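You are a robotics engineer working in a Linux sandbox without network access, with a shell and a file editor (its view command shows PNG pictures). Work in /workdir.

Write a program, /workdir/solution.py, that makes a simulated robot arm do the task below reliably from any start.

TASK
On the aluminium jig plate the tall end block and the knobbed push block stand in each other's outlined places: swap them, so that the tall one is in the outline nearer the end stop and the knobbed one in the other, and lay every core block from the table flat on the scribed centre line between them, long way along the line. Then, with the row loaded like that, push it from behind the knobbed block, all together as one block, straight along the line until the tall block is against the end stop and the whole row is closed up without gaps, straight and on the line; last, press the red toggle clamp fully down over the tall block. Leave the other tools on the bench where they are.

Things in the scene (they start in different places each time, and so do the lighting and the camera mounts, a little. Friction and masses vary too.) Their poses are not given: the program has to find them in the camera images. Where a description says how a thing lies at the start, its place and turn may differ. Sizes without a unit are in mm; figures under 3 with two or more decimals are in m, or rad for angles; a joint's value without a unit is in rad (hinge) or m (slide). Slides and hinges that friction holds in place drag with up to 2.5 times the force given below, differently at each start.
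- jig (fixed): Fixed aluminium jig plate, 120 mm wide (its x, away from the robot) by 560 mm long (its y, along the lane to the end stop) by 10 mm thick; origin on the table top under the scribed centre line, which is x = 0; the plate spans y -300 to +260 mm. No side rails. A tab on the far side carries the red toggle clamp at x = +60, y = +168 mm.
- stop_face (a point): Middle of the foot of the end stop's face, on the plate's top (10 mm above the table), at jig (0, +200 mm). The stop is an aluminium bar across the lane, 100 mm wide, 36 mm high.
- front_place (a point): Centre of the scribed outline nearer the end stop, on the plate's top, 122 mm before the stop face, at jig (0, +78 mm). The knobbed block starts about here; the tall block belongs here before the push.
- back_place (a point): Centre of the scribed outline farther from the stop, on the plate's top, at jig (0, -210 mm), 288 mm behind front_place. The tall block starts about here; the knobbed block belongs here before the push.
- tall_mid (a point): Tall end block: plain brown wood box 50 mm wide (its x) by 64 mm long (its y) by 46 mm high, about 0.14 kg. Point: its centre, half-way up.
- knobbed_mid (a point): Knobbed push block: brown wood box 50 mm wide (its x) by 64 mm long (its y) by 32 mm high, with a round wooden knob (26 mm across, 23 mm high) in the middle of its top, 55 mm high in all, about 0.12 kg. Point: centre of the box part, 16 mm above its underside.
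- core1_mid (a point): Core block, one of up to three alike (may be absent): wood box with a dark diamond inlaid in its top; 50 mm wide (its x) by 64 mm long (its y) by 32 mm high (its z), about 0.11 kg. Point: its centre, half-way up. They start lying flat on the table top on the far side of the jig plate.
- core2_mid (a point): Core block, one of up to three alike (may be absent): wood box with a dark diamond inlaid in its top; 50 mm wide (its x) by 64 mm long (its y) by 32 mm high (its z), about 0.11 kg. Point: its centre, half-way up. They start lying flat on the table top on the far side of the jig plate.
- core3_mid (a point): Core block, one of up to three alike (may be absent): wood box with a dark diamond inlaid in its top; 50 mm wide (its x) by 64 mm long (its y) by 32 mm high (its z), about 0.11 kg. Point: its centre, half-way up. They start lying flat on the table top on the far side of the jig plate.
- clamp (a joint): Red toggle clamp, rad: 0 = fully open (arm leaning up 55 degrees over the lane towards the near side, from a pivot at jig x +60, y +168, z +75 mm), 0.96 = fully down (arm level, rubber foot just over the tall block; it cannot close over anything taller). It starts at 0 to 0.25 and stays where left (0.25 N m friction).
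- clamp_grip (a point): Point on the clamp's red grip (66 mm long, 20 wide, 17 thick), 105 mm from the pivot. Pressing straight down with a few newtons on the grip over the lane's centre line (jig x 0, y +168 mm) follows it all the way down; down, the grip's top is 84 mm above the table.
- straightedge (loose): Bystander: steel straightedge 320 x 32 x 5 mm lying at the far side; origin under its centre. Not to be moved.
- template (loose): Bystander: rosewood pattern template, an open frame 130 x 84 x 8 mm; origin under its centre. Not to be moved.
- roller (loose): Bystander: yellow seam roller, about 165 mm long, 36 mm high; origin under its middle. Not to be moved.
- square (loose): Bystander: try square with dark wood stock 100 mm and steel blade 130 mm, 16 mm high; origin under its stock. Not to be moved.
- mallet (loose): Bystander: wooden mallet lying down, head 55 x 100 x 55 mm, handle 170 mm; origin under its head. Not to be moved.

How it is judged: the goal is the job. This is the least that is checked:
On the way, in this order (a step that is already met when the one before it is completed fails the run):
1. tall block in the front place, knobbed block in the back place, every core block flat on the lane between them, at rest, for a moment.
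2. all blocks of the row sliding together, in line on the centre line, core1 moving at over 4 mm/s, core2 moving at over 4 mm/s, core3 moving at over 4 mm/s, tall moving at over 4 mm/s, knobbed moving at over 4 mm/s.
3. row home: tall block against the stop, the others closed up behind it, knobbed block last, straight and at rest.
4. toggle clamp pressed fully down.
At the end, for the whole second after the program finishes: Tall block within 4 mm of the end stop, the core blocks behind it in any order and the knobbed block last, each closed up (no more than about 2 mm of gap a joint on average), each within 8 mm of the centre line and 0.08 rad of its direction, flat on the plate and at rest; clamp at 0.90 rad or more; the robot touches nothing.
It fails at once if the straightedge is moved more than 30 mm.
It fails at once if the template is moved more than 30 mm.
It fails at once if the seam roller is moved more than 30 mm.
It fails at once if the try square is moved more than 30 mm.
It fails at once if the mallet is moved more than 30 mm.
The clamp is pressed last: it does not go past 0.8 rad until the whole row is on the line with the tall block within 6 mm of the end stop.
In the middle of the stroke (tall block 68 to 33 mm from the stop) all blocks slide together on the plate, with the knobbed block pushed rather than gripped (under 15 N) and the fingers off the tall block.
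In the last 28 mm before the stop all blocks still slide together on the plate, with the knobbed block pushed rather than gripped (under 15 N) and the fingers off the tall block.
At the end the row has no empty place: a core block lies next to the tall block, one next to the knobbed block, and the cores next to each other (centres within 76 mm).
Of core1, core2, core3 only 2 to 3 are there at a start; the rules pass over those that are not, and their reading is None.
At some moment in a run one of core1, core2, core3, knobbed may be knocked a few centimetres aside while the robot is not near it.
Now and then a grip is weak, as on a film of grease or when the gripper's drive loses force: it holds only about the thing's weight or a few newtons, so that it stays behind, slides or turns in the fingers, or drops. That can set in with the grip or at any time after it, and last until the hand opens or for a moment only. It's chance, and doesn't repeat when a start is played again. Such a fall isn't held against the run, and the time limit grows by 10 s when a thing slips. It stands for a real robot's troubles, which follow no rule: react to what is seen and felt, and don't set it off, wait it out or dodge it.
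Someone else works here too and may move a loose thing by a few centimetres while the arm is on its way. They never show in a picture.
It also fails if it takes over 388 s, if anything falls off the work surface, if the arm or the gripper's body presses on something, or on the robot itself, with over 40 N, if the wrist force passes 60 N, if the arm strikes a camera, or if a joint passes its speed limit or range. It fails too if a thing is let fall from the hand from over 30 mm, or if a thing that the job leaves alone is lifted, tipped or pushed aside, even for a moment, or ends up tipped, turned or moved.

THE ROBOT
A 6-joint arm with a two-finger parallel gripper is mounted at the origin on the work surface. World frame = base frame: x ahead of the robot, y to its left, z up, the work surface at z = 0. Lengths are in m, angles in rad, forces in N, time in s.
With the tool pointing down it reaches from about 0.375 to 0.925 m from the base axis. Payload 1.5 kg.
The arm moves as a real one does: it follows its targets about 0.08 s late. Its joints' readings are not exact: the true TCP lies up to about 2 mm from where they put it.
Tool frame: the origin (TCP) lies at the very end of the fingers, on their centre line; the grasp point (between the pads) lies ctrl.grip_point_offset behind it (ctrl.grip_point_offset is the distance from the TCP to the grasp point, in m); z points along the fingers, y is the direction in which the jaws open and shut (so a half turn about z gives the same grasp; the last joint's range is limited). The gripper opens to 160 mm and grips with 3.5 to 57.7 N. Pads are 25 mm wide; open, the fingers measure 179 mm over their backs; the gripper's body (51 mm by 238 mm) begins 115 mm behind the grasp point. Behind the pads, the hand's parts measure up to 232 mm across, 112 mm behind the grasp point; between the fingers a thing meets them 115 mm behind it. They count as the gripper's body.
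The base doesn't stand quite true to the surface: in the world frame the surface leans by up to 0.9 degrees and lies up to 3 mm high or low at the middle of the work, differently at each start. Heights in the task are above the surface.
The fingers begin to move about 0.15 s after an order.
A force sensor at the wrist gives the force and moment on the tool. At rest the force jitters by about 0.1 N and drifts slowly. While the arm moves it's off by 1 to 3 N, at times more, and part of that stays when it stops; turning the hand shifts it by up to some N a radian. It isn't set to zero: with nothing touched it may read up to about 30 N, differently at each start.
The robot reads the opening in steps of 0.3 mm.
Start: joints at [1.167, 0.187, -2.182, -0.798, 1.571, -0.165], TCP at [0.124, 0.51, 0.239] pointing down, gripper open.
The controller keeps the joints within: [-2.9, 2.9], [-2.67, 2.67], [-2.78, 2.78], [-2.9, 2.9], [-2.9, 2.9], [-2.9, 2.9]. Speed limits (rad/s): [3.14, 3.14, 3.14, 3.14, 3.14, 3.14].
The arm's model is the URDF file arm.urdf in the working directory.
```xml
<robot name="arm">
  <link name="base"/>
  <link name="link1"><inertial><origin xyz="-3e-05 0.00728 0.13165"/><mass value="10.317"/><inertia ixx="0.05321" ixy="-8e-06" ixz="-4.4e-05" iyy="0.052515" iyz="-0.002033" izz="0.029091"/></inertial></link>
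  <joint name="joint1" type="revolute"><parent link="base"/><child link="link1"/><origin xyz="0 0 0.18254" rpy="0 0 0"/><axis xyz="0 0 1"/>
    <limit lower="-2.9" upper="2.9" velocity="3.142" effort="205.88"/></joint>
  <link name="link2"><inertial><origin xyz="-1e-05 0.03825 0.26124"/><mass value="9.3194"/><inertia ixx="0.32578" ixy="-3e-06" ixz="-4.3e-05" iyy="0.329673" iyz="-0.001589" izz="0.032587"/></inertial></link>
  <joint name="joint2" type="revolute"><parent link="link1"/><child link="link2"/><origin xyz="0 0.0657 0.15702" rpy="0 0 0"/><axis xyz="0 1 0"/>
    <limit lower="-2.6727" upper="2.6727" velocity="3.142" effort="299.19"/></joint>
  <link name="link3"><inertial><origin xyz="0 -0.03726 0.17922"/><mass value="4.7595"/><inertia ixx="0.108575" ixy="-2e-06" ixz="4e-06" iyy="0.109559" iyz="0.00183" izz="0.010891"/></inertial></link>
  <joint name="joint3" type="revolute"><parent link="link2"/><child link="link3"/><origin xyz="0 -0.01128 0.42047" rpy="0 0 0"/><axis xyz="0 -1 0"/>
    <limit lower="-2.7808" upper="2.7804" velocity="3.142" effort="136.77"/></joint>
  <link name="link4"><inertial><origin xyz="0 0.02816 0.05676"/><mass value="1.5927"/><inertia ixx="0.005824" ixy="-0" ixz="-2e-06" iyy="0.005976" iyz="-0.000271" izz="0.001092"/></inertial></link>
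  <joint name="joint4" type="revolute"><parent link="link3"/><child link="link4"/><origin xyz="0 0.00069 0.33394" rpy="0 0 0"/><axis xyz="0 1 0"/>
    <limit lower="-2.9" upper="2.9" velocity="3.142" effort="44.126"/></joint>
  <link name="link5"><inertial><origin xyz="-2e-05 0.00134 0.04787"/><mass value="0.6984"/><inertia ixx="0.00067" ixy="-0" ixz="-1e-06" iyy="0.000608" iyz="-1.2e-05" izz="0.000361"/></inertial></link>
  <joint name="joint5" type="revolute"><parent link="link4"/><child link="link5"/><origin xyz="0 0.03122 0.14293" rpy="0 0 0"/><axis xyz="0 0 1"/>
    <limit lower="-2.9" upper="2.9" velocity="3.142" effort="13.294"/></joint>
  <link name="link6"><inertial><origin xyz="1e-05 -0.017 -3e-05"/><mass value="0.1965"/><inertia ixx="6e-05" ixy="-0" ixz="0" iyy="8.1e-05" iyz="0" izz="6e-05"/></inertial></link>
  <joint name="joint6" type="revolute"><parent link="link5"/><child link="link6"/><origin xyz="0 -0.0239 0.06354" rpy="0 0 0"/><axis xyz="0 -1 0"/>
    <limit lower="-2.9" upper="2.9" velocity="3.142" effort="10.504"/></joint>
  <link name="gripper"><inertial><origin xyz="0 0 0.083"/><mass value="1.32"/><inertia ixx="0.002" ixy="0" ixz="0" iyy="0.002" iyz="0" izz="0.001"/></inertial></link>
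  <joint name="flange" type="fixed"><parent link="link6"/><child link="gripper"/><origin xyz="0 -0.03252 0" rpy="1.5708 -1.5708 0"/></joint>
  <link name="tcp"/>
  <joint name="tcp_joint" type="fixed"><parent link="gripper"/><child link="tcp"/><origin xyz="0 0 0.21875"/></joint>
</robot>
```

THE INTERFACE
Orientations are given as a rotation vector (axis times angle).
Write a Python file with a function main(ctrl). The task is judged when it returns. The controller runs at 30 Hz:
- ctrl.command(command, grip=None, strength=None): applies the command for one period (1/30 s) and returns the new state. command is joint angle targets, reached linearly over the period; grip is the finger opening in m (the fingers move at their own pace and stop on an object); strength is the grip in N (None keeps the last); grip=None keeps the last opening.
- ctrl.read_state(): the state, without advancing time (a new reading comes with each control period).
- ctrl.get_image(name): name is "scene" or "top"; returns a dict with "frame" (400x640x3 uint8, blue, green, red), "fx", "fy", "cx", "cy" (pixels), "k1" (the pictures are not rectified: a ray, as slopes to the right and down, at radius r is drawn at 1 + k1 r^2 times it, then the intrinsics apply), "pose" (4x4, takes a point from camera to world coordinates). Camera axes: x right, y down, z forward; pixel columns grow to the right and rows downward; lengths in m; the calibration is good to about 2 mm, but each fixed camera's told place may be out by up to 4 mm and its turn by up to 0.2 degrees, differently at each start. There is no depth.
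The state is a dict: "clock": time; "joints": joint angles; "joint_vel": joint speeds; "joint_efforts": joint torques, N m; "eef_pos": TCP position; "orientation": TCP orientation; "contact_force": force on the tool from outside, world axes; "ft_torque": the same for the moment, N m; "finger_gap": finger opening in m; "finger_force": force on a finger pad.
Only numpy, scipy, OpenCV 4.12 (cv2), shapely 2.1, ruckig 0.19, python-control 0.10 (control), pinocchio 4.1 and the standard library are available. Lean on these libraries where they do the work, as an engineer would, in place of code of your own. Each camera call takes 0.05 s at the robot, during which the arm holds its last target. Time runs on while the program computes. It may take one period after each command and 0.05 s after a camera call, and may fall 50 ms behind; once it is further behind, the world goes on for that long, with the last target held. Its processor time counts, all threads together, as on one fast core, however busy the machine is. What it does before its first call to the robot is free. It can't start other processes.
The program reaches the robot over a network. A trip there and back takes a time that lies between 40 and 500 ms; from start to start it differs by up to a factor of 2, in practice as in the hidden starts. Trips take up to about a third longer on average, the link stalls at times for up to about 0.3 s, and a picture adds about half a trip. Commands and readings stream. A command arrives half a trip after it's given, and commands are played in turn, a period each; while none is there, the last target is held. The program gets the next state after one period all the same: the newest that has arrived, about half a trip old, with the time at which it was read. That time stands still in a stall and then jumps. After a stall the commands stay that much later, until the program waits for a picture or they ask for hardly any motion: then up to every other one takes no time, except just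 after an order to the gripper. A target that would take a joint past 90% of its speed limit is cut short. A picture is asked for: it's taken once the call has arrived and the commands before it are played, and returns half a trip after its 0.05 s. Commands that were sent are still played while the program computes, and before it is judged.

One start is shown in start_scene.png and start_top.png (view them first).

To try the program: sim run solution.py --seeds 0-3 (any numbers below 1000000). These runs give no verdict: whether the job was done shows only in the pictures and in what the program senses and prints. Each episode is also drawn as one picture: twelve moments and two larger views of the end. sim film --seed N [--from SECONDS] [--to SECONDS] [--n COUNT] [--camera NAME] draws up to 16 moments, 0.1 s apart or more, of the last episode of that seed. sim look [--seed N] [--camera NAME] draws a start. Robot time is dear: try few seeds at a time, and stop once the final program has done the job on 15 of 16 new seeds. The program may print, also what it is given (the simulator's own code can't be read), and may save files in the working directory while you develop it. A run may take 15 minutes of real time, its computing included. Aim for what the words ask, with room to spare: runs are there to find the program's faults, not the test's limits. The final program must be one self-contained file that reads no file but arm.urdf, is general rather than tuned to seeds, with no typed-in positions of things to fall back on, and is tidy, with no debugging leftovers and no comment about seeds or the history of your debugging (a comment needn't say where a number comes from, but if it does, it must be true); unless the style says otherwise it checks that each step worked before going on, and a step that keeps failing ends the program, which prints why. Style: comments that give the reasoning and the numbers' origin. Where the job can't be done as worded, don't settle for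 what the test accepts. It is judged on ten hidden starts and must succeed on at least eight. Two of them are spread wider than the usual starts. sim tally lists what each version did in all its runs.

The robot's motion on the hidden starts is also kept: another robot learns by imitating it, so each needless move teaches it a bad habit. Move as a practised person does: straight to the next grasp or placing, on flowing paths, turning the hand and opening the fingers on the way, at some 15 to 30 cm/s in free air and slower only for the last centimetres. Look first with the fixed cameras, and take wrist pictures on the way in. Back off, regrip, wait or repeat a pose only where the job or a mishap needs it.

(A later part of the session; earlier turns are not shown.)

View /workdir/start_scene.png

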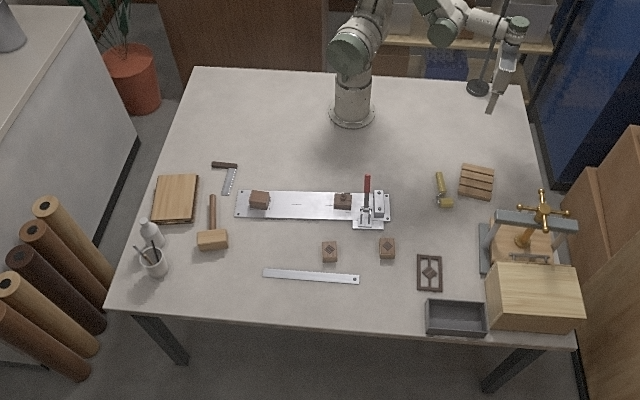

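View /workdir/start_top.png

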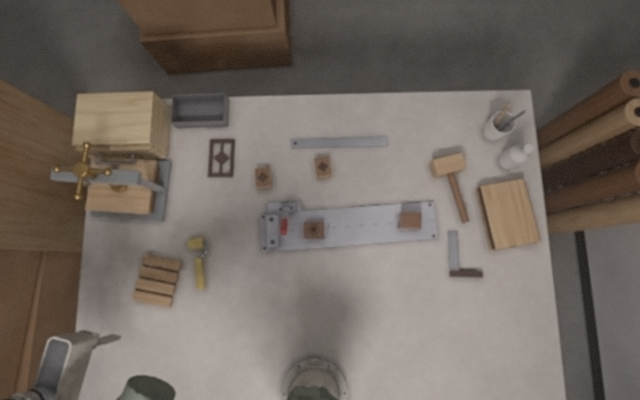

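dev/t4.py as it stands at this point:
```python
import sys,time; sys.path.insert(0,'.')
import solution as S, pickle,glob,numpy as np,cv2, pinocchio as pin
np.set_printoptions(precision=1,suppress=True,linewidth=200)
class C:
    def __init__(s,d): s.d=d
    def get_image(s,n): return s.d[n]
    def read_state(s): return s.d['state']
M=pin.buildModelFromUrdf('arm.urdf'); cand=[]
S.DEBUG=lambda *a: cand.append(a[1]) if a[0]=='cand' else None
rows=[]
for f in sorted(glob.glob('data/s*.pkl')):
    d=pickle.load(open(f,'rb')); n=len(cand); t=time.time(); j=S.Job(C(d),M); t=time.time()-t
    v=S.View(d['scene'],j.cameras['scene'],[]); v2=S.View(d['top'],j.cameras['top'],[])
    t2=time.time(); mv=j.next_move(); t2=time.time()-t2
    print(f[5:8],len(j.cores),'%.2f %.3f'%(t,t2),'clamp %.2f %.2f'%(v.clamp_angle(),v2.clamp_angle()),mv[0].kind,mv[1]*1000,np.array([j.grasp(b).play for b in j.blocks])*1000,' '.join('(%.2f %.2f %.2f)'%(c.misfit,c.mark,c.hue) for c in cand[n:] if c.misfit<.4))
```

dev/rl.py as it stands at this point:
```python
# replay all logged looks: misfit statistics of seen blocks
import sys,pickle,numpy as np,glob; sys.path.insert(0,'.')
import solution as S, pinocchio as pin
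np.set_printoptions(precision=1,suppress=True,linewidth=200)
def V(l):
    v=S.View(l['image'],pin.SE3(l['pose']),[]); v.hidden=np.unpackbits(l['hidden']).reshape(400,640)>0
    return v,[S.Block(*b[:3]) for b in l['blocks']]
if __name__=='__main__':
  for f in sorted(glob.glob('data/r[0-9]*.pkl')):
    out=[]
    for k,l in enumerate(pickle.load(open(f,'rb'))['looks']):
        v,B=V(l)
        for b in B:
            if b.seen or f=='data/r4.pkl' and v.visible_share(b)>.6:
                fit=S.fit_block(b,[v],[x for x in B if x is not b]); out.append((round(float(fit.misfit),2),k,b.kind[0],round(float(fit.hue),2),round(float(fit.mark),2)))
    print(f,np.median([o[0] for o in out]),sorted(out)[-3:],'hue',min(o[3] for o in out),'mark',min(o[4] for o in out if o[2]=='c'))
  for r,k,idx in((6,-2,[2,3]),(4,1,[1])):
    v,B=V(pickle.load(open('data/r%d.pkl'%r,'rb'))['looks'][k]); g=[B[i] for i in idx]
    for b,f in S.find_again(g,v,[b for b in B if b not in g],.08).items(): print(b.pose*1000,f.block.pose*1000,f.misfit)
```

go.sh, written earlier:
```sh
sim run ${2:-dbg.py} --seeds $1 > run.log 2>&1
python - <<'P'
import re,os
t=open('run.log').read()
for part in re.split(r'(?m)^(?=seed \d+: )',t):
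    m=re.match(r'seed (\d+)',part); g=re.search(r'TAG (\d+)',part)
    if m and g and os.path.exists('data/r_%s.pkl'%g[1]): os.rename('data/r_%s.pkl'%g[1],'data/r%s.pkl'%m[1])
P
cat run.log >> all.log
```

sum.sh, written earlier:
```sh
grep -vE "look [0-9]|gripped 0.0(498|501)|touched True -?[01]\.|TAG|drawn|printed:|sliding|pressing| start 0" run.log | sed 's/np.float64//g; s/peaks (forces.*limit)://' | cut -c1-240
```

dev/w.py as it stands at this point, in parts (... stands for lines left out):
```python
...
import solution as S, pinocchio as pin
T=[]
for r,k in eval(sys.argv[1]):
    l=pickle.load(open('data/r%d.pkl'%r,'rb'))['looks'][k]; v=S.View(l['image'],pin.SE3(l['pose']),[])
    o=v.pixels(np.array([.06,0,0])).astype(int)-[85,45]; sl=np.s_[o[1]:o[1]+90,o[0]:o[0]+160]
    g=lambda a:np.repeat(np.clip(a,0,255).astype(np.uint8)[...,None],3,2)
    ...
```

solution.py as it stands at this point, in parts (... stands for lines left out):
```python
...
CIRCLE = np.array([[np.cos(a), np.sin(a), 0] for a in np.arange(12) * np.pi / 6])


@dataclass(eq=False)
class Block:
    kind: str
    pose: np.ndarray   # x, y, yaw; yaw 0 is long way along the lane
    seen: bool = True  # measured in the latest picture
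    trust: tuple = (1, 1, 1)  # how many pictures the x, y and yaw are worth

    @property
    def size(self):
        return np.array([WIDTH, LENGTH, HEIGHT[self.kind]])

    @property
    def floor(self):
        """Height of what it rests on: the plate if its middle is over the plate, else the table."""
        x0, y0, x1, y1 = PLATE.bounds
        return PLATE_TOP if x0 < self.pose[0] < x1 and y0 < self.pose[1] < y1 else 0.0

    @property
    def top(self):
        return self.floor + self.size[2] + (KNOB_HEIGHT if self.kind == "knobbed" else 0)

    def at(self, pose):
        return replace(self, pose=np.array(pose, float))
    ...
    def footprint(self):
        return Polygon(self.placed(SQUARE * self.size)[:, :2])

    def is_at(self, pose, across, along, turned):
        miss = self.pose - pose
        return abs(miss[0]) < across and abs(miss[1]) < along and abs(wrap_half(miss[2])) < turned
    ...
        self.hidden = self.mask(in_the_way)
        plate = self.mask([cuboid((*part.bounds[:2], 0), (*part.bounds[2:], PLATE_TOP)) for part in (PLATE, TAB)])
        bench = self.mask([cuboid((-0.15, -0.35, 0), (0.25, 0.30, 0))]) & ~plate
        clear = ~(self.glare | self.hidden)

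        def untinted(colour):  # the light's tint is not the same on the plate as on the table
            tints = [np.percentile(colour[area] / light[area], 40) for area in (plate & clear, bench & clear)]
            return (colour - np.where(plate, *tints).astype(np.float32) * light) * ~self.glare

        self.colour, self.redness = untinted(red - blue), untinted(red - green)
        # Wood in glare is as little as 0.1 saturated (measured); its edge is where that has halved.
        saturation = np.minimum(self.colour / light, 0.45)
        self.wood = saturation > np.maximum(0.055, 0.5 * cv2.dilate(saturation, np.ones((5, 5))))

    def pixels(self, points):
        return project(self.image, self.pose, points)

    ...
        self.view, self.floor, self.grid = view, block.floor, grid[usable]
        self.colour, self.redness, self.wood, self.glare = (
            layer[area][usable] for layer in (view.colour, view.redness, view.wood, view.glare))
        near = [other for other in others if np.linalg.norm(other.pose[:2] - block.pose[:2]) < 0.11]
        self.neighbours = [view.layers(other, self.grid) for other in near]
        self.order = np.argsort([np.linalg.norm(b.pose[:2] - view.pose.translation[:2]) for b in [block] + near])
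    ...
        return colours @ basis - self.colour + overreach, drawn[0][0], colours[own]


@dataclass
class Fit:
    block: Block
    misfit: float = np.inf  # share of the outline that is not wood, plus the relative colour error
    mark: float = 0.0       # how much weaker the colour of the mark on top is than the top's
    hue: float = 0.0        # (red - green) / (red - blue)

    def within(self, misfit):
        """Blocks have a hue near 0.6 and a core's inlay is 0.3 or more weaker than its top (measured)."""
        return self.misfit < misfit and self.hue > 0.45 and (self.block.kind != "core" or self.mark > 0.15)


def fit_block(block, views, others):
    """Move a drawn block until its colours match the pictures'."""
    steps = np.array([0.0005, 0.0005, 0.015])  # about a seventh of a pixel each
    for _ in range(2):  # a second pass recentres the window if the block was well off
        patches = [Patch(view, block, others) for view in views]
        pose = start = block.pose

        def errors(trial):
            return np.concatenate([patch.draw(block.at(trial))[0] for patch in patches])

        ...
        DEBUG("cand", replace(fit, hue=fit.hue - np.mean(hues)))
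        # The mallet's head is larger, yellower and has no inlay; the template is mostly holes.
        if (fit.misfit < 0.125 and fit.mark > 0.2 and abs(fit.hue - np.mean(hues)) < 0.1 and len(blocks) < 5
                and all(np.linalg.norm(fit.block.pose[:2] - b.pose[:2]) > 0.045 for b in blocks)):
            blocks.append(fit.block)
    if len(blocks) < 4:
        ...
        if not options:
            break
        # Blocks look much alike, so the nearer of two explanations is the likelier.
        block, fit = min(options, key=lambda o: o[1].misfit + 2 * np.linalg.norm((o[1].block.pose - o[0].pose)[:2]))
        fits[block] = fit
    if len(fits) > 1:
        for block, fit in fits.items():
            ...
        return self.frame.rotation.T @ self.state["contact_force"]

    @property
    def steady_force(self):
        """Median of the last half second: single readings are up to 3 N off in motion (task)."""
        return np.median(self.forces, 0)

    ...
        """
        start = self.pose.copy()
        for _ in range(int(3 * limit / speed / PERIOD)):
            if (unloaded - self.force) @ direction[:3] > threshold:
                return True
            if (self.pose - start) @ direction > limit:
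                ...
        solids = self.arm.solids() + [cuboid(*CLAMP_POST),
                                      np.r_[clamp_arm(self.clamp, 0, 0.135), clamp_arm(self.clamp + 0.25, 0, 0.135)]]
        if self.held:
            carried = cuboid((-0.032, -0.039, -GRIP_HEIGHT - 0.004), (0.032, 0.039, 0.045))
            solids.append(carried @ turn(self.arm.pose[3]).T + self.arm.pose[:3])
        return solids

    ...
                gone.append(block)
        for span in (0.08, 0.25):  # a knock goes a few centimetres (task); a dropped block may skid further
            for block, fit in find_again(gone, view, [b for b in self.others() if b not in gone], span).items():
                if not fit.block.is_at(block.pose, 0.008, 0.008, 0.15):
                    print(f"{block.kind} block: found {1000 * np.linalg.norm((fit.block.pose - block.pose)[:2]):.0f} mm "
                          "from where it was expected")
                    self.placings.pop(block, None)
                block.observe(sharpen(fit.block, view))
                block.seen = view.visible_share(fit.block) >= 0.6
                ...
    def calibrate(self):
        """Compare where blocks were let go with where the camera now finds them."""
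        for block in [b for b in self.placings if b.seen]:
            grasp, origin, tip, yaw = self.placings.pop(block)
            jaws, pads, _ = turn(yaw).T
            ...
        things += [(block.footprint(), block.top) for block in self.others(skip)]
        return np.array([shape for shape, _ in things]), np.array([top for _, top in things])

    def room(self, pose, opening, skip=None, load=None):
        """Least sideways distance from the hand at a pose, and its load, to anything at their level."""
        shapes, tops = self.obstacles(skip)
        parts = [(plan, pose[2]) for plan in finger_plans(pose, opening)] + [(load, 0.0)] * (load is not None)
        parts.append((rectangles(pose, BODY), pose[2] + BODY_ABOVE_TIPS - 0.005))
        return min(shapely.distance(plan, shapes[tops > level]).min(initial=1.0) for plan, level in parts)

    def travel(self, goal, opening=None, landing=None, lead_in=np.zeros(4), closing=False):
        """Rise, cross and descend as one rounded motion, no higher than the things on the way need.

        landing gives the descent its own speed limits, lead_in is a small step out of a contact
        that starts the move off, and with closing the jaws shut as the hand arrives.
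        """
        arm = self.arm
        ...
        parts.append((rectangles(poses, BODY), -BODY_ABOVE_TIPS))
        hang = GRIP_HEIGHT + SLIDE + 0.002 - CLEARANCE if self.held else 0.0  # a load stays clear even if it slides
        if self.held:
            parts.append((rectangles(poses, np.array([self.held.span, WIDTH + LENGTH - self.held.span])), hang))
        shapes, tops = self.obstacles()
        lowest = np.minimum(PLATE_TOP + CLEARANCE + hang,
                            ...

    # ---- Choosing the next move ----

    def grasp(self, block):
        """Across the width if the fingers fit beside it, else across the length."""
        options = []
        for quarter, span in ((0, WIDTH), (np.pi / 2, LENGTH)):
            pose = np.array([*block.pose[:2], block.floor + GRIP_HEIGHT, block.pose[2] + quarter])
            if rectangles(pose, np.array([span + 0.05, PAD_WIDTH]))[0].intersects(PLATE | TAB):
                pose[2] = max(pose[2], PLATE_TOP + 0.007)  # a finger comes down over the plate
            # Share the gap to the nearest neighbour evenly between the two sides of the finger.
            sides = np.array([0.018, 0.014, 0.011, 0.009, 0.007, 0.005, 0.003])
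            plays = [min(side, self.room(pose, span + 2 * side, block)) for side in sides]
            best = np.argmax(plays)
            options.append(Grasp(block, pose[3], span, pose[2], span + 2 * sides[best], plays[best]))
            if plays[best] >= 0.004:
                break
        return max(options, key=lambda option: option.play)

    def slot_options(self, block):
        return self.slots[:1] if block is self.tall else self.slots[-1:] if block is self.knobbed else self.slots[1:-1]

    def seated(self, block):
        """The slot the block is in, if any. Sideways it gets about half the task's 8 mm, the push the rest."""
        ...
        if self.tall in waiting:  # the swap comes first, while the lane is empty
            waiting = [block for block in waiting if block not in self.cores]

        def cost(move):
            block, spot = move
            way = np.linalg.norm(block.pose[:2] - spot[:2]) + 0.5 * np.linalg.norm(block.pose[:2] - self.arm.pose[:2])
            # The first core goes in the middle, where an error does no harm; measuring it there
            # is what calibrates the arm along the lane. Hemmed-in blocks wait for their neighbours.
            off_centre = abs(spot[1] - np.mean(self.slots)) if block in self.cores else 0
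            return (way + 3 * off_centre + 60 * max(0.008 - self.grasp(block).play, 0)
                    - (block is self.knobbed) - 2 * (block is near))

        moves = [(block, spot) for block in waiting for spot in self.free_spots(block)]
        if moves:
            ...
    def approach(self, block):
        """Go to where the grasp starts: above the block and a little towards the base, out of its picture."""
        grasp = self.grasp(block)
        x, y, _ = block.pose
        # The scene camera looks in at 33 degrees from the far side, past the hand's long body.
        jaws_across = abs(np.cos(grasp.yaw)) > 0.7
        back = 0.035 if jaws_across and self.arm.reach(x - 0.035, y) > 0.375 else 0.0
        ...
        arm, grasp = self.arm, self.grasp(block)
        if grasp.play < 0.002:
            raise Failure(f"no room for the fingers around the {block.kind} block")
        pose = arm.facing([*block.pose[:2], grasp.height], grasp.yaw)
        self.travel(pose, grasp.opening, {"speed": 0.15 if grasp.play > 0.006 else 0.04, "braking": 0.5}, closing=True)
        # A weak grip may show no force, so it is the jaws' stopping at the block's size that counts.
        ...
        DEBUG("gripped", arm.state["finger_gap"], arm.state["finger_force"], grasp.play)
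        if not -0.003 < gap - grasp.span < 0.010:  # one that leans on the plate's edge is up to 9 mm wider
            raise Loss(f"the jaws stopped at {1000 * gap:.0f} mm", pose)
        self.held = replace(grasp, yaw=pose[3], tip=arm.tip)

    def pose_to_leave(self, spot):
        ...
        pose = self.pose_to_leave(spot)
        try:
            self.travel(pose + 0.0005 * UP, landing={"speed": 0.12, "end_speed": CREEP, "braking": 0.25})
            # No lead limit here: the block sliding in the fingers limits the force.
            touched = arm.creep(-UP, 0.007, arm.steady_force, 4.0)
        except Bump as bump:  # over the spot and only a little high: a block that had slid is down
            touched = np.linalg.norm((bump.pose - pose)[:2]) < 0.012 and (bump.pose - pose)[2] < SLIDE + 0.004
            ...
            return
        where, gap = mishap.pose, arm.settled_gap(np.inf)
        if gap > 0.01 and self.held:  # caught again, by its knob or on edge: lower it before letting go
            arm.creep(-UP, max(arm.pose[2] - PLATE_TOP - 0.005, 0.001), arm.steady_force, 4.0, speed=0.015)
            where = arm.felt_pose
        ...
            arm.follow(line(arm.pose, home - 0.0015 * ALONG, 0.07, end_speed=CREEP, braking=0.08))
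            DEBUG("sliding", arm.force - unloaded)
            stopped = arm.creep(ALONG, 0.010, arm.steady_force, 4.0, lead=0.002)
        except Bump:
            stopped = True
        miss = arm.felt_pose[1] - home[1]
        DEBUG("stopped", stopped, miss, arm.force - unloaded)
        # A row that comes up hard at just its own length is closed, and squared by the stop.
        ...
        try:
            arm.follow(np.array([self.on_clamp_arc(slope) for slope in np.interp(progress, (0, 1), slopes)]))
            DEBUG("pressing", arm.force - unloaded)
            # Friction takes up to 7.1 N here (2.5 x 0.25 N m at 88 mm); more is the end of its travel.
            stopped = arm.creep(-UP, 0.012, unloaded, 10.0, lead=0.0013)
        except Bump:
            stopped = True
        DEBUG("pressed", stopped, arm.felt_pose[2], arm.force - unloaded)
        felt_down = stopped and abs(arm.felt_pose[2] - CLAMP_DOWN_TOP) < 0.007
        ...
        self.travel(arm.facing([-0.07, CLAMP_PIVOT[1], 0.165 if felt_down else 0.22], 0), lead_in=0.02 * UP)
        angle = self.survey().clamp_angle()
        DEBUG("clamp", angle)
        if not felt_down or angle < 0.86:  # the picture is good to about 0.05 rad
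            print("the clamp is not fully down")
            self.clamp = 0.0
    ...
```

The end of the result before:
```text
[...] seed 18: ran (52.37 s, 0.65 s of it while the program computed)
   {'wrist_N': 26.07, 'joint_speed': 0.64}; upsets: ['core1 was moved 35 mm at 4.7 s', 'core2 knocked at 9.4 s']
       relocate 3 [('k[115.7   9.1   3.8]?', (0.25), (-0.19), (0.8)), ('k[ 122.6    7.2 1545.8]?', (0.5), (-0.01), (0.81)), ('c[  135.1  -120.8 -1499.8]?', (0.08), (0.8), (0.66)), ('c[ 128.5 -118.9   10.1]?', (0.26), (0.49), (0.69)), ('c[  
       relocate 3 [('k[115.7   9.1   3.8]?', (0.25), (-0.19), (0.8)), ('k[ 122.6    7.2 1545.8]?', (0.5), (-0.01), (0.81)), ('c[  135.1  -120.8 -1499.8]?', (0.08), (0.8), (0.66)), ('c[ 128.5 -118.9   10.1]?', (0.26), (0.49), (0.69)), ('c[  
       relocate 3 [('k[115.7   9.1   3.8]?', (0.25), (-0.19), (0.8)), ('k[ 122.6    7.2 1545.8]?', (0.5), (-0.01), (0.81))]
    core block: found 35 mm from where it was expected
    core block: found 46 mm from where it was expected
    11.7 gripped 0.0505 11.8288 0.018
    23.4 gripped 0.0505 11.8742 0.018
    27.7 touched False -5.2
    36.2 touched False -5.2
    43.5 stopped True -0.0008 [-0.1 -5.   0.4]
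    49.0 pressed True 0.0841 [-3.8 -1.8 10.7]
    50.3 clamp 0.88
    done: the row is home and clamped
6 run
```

```bash
cd /workdir; sed -n '/^seed 9/,/^seed 11/p' run.log | cut -c1-220 | head -22; python - <<'E'
import pickle,numpy as np, matplotlib; matplotlib.use('Agg'); import matplotlib.pyplot as plt
f,a=plt.subplots(3,5,figsize=(20,10))
for c,(r,t0,t1) in enumerate([(9,22.5,26.5),(18,25,28.5),(18,33.5,37),(6,17,20.5),(4,21,24.5)]):
    st=[s for s in pickle.load(open('data/r%d.pkl'%r,'rb'))['steps'] if t0<s[5]<t1]; g=lambda i:np.array([s[i] for s in st])
    a[0,c].plot(g(5),g(0)[:,2]*1000,g(5),g(1)[:,2]*1000); a[1,c].plot(g(5),g(2)-g(2)[0]); a[2,c].plot(g(5),g(3)*1000-40,g(5),g(4)); a[2,c].set_ylim(0,20)
plt.tight_layout();plt.savefig('pics/c.png',dpi=80)
E
python dev/pl.py 4
```

View /workdir/pics/c.png

View /workdir/pics/b.png

```text
seed 9: ran (77.58 s, 1.18 s of it while the program computed)
  peaks (forces smoothed over 0.04 s; joint_speed as a share of its limit): {'wrist_N': 25.45, 'joint_speed': 0.67}; upsets: ['core1 was moved 22 mm at 10.2 s', 'knobbed knocked at 53.4 s']
  printed:
    0.9 start 0 t[  -8.  -211.7 -127.1] k[  5.7  86.9 125.6] c[  126.5  -293.7 -1399.7] c[ 200.2  -69.5 1525.6] c[ 159.3 -201.5 1329.3] 
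    3.8 look 1 t[  -7.9 -211.3 -119.2] k[  5.7  86.6 111.9] c[  126.8  -293.9 -1397.1] c[ 200.   -69.4 1534.2] c[ 159.3 -201.4 1335.3]  0.05/1.0 0.05/0.9 0.03/1.0 0.05/1.0 0.04/1.0
    5.2 gripped 0.0501 11.9729 0.018
    6.1 slipped
    knobbed block: it slipped out of the fingers
    9.6 look 2 t[  -7.9 -211.4 -116.9] k[73.1 23.7 -6.3] c[  126.8  -293.9 -1394.8] c[ 199.9  -69.3 1537.4] c[ 159.2 -201.5 1338.7]  0.05/0.9 0.08/1.0 0.03/1.0 0.05/1.0 0.05/1.0
    11.2 gripped 0.0501 11.9664 0.018
    14.0 touched True -1.4
       relocate 1 [('c[ 141.4 -209.4 1339.9]?', np.float64(0.05), np.float64(0.47), np.float64(0.63)), ('c[ 135.2 -206.  -242.8]?', np.float64(0.2), np.float64(0.11), np.float64(0.63))]
    core block: found 20 mm from where it was expected
    15.9 look 3 t[ 0. 78.  0.]? k[73.4 24.1 -5.6] c[  126.6  -293.9 -1390.9] c[ 199.9  -69.2 1540. ] c[ 139.  -210.8 1345.3]  Kz -1.4 +- 1.4 0.10/1.0 0.03/1.0 0.05/1.0 0.05/1.0
    17.2 gripped 0.0542 11.3674 0.0081
    19.6 touched True 0.1
    22.2 look 4 t[ 0. 78.  0.]? k[   0. -210.    0.]? c[  126.6  -293.9 -1387.9] c[ 199.9  -69.2 1540. ] c[ 139.3 -211.  1340.9]  0.04/1.0 0.07/1.0 0.05/0.9
    23.6 gripped 0.0498 11.9803 0.018
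    25.5 touched True 3.0
       relocate 1 [('c[  8.7 -61.1  24.8]?', np.float64(0.03), np.float64(0.45), np.float64(0.6)), ('c[  15.7  -56.4 1519.3]?', np.float64(0.22), np.float64(0.35), np.float64(0.6)), ('c[  8.7 -61.2  24.5]?', np.float64(0
    core block: found 10 mm from where it was expected
    27.8 look 5 t[  6.6  78.2 -18.7] k[   0. -210.    0.]? c[  126.5  -293.9 -1387.2] c[  7.5 -61.2  24.8] c[ 139.3 -211.  1337.4]  Kz 3.0 +- 1.4 0.05/1.0 0.05/1.0 0.03/0.7 0.06/0.9 Kx -5.6 +- 2.8 Ky -1.0 +- 1.2
```

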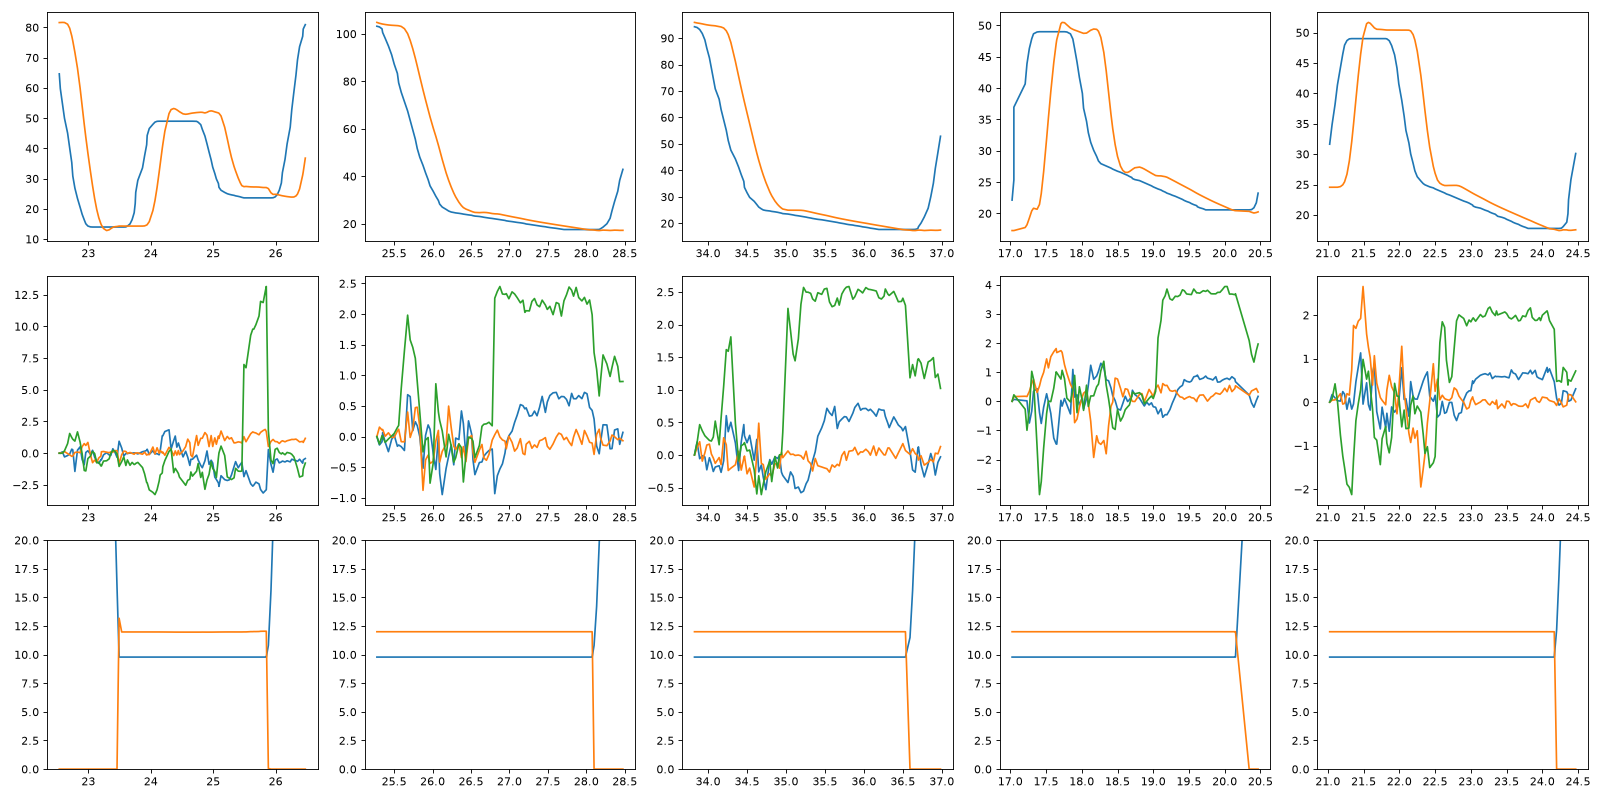

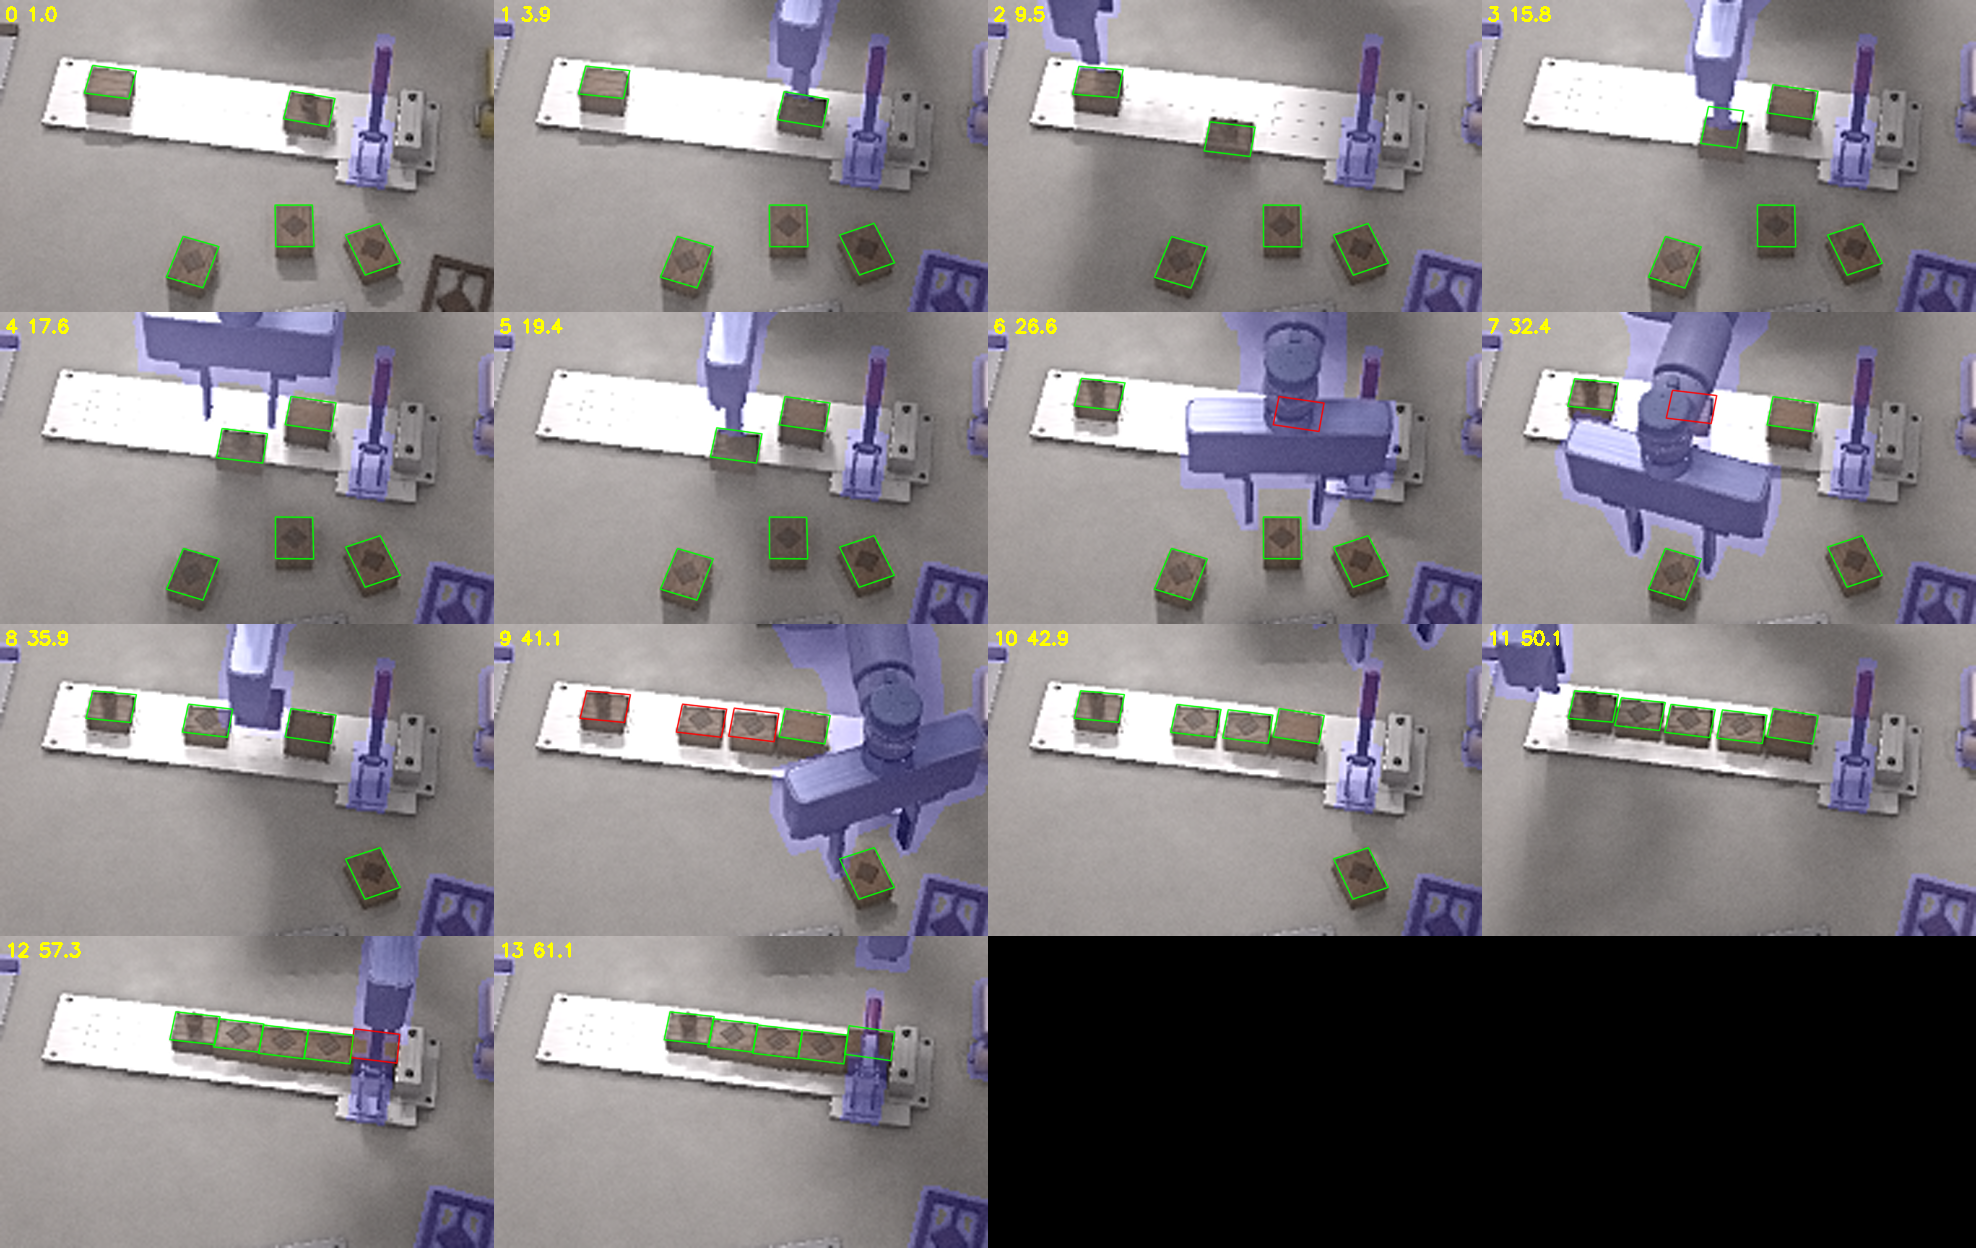

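```bash
cd /workdir; python - <<'E'
exec(open('dev/ed.py').read())
between("        clear = ~(self.glare","        # Wood in glare",'''        clear = ~(self.glare | self.hidden)
        # The plate is a little bluer than the table. In glare little of it is left, so keep wood out.
        tint = (red - blue) / light
        bench &= clear
        metal = plate & clear & (tint < np.median(tint[bench]) + 0.02)

        def untinted(colour):
            tints = [np.median(colour[area] / light[area]) for area in (metal if metal.sum() > 50 else bench, bench)]
            return (colour - np.where(plate, *tints).astype(np.float32) * light) * ~self.glare

        self.colour, self.redness = untinted(red - blue), untinted(red - green)
''')
rep('''        block, fit = min(options, key=lambda o: o[1].misfit + 2 * np.linalg.norm((o[1].block.pose - o[0].pose)[:2]))
''','''        block, fit = min(options, key=lambda o: o[1].misfit + 2 * o[0].distance(o[1].block)
                         + 0.07 * abs(wrap_half(o[1].block.pose[2] - o[0].pose[2])))
''')
rep('''    def is_at(self''','''    def distance(self, other):
        return np.linalg.norm(self.pose[:2] - other.pose[:2])

    def is_at(self''')
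rep("np.linalg.norm(other.pose[:2] - block.pose[:2]) < 0.11","block.distance(other) < 0.11")
rep("np.linalg.norm(fit.block.pose[:2] - b.pose[:2]) > 0.045","fit.block.distance(b) > 0.045")
between("                if not fit.block.is_at(block.pose, 0.008, 0.008, 0.15):","                    self.placings.pop",'''                if block.distance(fit.block) > 0.013:  # more than the calibration can be out
                    print(f"{block.kind} block: found {1000 * block.distance(fit.block):.0f} mm from where it should be")
''')
rep("            if (unloaded - self.force) @ direction[:3] > threshold:","            if (unloaded - self.steady_force(3)) @ direction[:3] > threshold:")
between("    @property\n    def steady_force","    def step(",'''    def steady_force(self, readings=15):
        """Median of the last readings: single ones are up to 3 N off in motion (task)."""
        return np.median(list(self.forces)[-readings:], 0)

''')
s=s.replace("arm.steady_force,","arm.steady_force(),")
rep('''            # No lead limit here: the block sliding in the fingers limits the force.
            touched = arm.creep(-UP, 0.007, arm.steady_force(), 4.0)''','''            # The block sliding in the fingers limits the force; a weak grip gives only 2.3 N (measured).
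            touched = arm.creep(-UP, 0.006, arm.steady_force(), 1.8)''')
rep("arm.steady_force(), 4.0, speed=0.015)","arm.steady_force(), 2.0, speed=0.015)")
between("            # Friction takes up to 7.1 N","        except Bump:\n            stopped = True\n        DEBUG(\"pressed",'''            # Friction takes up to 7.1 N here (2.5 x 0.25 N m at 88 mm); more is the end of its travel.
            stopped = arm.creep(-UP, 0.012, unloaded, 10.0, lead=0.0018)
''')
rep("angle < 0.86:  # the picture is good to about 0.05 rad","angle < 0.82:  # the picture is good to about 0.08 rad (measured)")
between("@dataclass\nclass Grasp","class Job",'''@dataclass
class Grasp:
    block: Block
    pose: np.ndarray  # of the hand
    span: float       # the block's size between the jaws
    shift: float      # of the hand from the block's middle, along the pads
    opening: float
    play: float       # room on either side of each finger on the way down
    tip: np.ndarray = None  # the fingertips when the jaws had closed, in the robot's frame

    @property
    def yaw(self):
        return self.pose[3]

    @property
    def load(self):
        """Size of the block's ground plan in the hand's axes, and its middle."""
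        return np.array([self.span, WIDTH + LENGTH - self.span]), np.array([0, -self.shift])


''')
between("    def grasp(self, block):","    def slot_options",'''    def grasp(self, block):
        """Across the width at the middle; if a neighbour is in the way, off the middle or across the length."""
        options = []
        for span, shift in [(WIDTH, shift) for shift in (0, 0.01, -0.01, 0.02, -0.02)] + [
                (LENGTH, shift) for shift in (0, 0.012, -0.012)]:
            yaw = block.pose[2] + (span == LENGTH) * np.pi / 2
            pose = np.r_[block.placed(UP[:3] * GRIP_HEIGHT) + shift * turn(yaw)[:, 1], yaw]
            if rectangles(pose, np.array([span + 0.05, PAD_WIDTH]))[0].intersects(PLATE | TAB):
                pose[2] = max(pose[2], PLATE_TOP + 0.007)  # a finger comes down over the plate
            # Share the gap to the nearest neighbour evenly between the two sides of the finger.
            sides = np.array([0.018, 0.014, 0.011, 0.009, 0.007, 0.005, 0.003])
            plays = np.minimum(sides, self.room(pose, span + 2 * sides, block))
            options.append(Grasp(block, pose, span, shift, span + 2 * sides[plays.argmax()], plays.max()))
            if plays.max() >= 0.007:
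                break
        # By its ends is a last resort, as it has to be put down and taken again.
        return max(options, key=lambda option: option.play - 0.003 * (option.span == LENGTH))

''')
between("    def room(self","    def travel(",'''    def room(self, pose, opening, skip=None, load=None):
        """Least sideways distance from the hand, and its load, to anything at their level (for each opening)."""
        shapes, tops = self.obstacles(skip)

        def distance(plans, level):
            return shapely.distance(plans, shapes[tops > level, None]).min(initial=1.0)

        rest = min(distance(rectangles(pose, BODY), pose[2] + BODY_ABOVE_TIPS - 0.005),
                   1.0 if load is None else distance(load, 0.0))
        return np.vectorize(lambda gap: min(rest, distance(np.concatenate(finger_plans(pose, gap)), pose[2])))(opening)

''')
rep("rectangles(poses, np.array([self.held.span, WIDTH + LENGTH - self.held.span]))","rectangles(poses, *self.held.load)")
rep('''            carried = cuboid((-0.032, -0.039, -GRIP_HEIGHT - 0.004), (0.032, 0.039, 0.045))
''','''            size, middle = self.held.load  # with 7 mm around it for the colours' blur
            carried = cuboid((*middle - size / 2 - 0.007, -GRIP_HEIGHT - 0.007), (*middle + size / 2 + 0.007, 0.045))
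''')
rep("pose = arm.facing([*block.pose[:2], grasp.height], grasp.yaw)","pose = arm.facing(grasp.pose[:3], grasp.yaw)")
rep("        self.held = replace(grasp, yaw=pose[3], tip=arm.tip)","        # The hand may have come half a turn round from the grasp as planned.\n        self.held = replace(grasp, pose=pose, shift=grasp.shift * round(np.cos(pose[3] - grasp.yaw)), tip=arm.tip)")
rep("        x, y, _ = block.pose\n","        x, y = grasp.pose[:2]\n")
rep('''            return (way + 3 * off_centre + 60 * max(0.008 - self.grasp(block).play, 0)
                    - (block is self.knobbed) - 2 * (block is near))
''','''            # Carrying over another block is avoided, since a drop there would tip it over.
            route = shapely.LineString([block.pose[:2], spot[:2]])
            crossings = sum(route.distance(b.footprint()) < WIDTH / 2 for b in self.others(block))
            return (way + 3 * off_centre + 60 * max(0.008 - plays[block], 0) + 0.1 * crossings
                    - (block is self.knobbed) - 2 * (block is near and plays[block] >= 0.004))
''')
rep('''        def cost(move):''','''        plays = {block: self.grasp(block).play for block in waiting}

        def cost(move):''')
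save()
E
OMP_NUM_THREADS=1 python dev/t4.py | cut -c1-90 | head -4; OMP_NUM_THREADS=1 python dev/rl.py | cut -c1-170; bash go.sh 6,24-29; bash dev/sum.sh | grep -v relocate
```

```text
s00 2 0.68 0.015 clamp 0.62 0.40 knobbed [-110.  -70.    0.] [18. 18. 18. 18.] (0.04 0.47 
s01 2 0.51 0.012 clamp 0.40 0.40 knobbed [-110.  -70.    0.] [18.  18.  12.6  9.3] (0.06 0
s02 2 0.50 0.015 clamp 0.56 0.40 knobbed [110. -70.   0.] [18. 18. 18. 18.] (0.05 0.46 -0.
s03 3 0.43 0.013 clamp 0.40 0.40 knobbed [110. -90.   0.] [18. 18. 18. 18. 18.] (0.04 0.38
data/r0.pkl 0.055 [(0.1, 2, 'k', 0.67, -0.04), (0.1, 5, 'k', 0.64, 0.02), (0.11, 6, 'k', 0.64, 0.05)] hue 0.59 mark 0.55
data/r1.pkl 0.06 [(0.11, 4, 't', 0.67, 0.0), (0.12, 1, 'k', 0.68, -0.25), (0.15, 10, 't', 0.69, 0.03)] hue 0.6 mark 0.63
data/r11.pkl 0.08 [(0.15, 2, 't', 0.61, -0.01), (0.15, 8, 'k', 0.63, -0.15), (0.16, 0, 't', 0.61, 0.0)] hue 0.59 mark 0.62
data/r16.pkl 0.04 [(0.08, 2, 't', 0.61, 0.07), (0.08, 7, 'k', 0.63, 0.16), (0.13, 9, 't', 0.61, -0.05)] hue 0.57 mark 0.44
data/r18.pkl 0.09 [(0.15, 10, 'k', 0.6, -0.32), (0.16, 9, 'k', 0.6, -0.35), (0.29, 2, 'k', 0.82, -0.16)] hue 0.56 mark 0.55
data/r2.pkl 0.06 [(0.09, 9, 't', 0.57, -0.06), (0.1, 8, 'k', 0.58, 0.21), (0.15, 10, 't', 0.58, -0.08)] hue 0.55 mark 0.49
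data/r3.pkl 0.04 [(0.09, 3, 'c', 0.61, 0.45), (0.1, 2, 'c', 0.61, 0.45), (0.12, 4, 'c', 0.61, 0.43)] hue 0.55 mark 0.33
data/r4.pkl 0.07 [(0.19, 4, 'k', 0.64, -0.15), (0.21, 2, 't', 0.62, -0.06), (0.27, 5, 'k', 0.66, -0.21)] hue 0.55 mark 0.48
data/r5.pkl 0.06 [(0.1, 2, 'k', 0.61, 0.02), (0.1, 3, 'k', 0.61, 0.05), (0.14, 10, 't', 0.64, -0.02)] hue 0.56 mark 0.43
data/r6.pkl 0.05 [(0.1, 4, 'c', 0.59, 0.71), (0.12, 1, 'k', 0.62, 0.09), (0.12, 4, 'k', 0.61, -0.24)] hue 0.59 mark 0.7
data/r7.pkl 0.05 [(0.09, 12, 't', 0.62, -0.17), (0.1, 2, 't', 0.63, -0.05), (0.1, 13, 't', 0.64, -0.23)] hue 0.57 mark 0.42
data/r8.pkl 0.05 [(0.1, 12, 'k', 0.64, -0.09), (0.11, 10, 'k', 0.64, -0.12), (0.11, 12, 't', 0.64, -0.22)] hue 0.61 mark 0.4
data/r9.pkl 0.05 [(0.1, 7, 'k', 0.6, 0.23), (0.11, 9, 'k', 0.6, 0.24), (0.13, 16, 't', 0.6, -0.1)] hue 0.58 mark 0.35
[ 191.9 -119.8 -981. ] [ 192.  -119.8 -981.3] 0.043493000377872855
[ 162.9  -29.6 1487.7] [ 163.2  -29.3 1483.2] 0.04305228969787008
[  4.6  76.5 -58.3] [  5.5  76.2 -49.6] 0.13501157397102745
seed 6: ran (53.45 s, 0.74 s of it while the program computed)
   {'wrist_N': 29.49, 'joint_speed': 0.67}; upsets: ['core1 knocked at 20.4 s']
    core block: found 47 mm from where it should be
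    23.5 gripped 0.0522 11.7152 0.0102
    33.2 touched True 2.8
    37.0 touched True 19.1
    45.0 stopped True 0.0008 [ 0.1 -6.4  1. ]
    50.3 pressed True 0.0842 [-5.7 -1.8 12.9]
    51.5 clamp 0.94
    done: the row is home and clamped
seed 24: ran (61.76 s, 0.38 s of it while the program computed)
   {'wrist_N': 45.73, 'joint_speed': 0.68}; upsets: ['core1 was moved 35 mm at 21.1 s', 'core2 knocked at 30.7 s']
    core block: found 34 mm from where it should be
    core block: bumped into something
    core block: bumped into something
    core block: bumped into something
    core block: found 43 mm from where it should be
    35.6 touched True -3.0
    53.3 stopped True -0.0012 [ 0.9 -5.3  0.4]
    58.6 pressed True 0.0836 [-0.3 -0.6 11.9]
    59.8 clamp 0.94
    done: the row is home and clamped
seed 25: ran (64.96 s, 0.69 s of it while the program computed)
   {'wrist_N': 32.0, 'joint_speed': 0.67}
    33.4 touched True 3.5
    47.6 stopped True 0.0005 [-0.  -6.1 -0.7]
    only 4 of 5 blocks are home; loading the rest again
    56.0 stopped True 0.0005 [ 0.2 -4.6 -1.6]
    61.4 pressed True 0.0857 [-5.8 -1.4 12.6]
    62.7 clamp 0.98
    done: the row is home and clamped
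seed 26: ran (54.12 s, 0.51 s of it while the program computed)
   {'wrist_N': 34.38, 'joint_speed': 0.67}
    12.2 gripped 0.0505 11.8634 0.018
    43.9 stopped True 0.0013 [-0.6 -5.7 -0.3]
    50.3 pressed True 0.082 [-3.2 -2.8 14.2]
    51.7 clamp 0.94
    done: the row is home and clamped
seed 27: ran (64.26 s, 0.72 s of it while the program computed)
   {'wrist_N': 33.09, 'joint_speed': 0.6}; upsets: ['core1 was moved 32 mm at 5.3 s']
    core block: found 30 mm from where it should be
    47.5 stopped True -0.0021 [-0.4 -6.  -1.1]
    only 4 of 5 blocks are home; loading the rest again
    55.0 stopped True -0.002 [ 0.6 -5.   0.6]
    60.9 pressed True 0.083 [-3.6  1.  13.1]
    62.1 clamp 0.96
    done: the row is home and clamped
seed 28: ran (54.73 s, 0.52 s of it while the program computed)
   {'wrist_N': 27.41, 'joint_speed': 0.63}; upsets: ['core2 knocked at 33.1 s']
    core block: found 43 mm from where it should be
    46.0 stopped True 0.0009 [ 0.1 -6.5  0.5]
    51.6 pressed True 0.0838 [-1.8 -0.6 13.1]
    52.8 clamp 0.96
    done: the row is home and clamped
seed 29: ran (68.68 s, 0.86 s of it while the program computed)
   {'wrist_N': 34.12, 'joint_speed': 0.61}; upsets: ['core2 knocked at 35.4 s']
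    12.2 gripped 0.0505 11.8575 0.018
    core block: found 15 mm from where it should be
    41.0 touched True 19.4
    53.2 touched True 4.5
    59.4 stopped True -0.0013 [-0.1 -6.6 -0.6]
    65.2 pressed True 0.0841 [-6.3 -0.8 13.6]
    66.5 clamp 0.96
    done: the row is home and clamped
7 run
```

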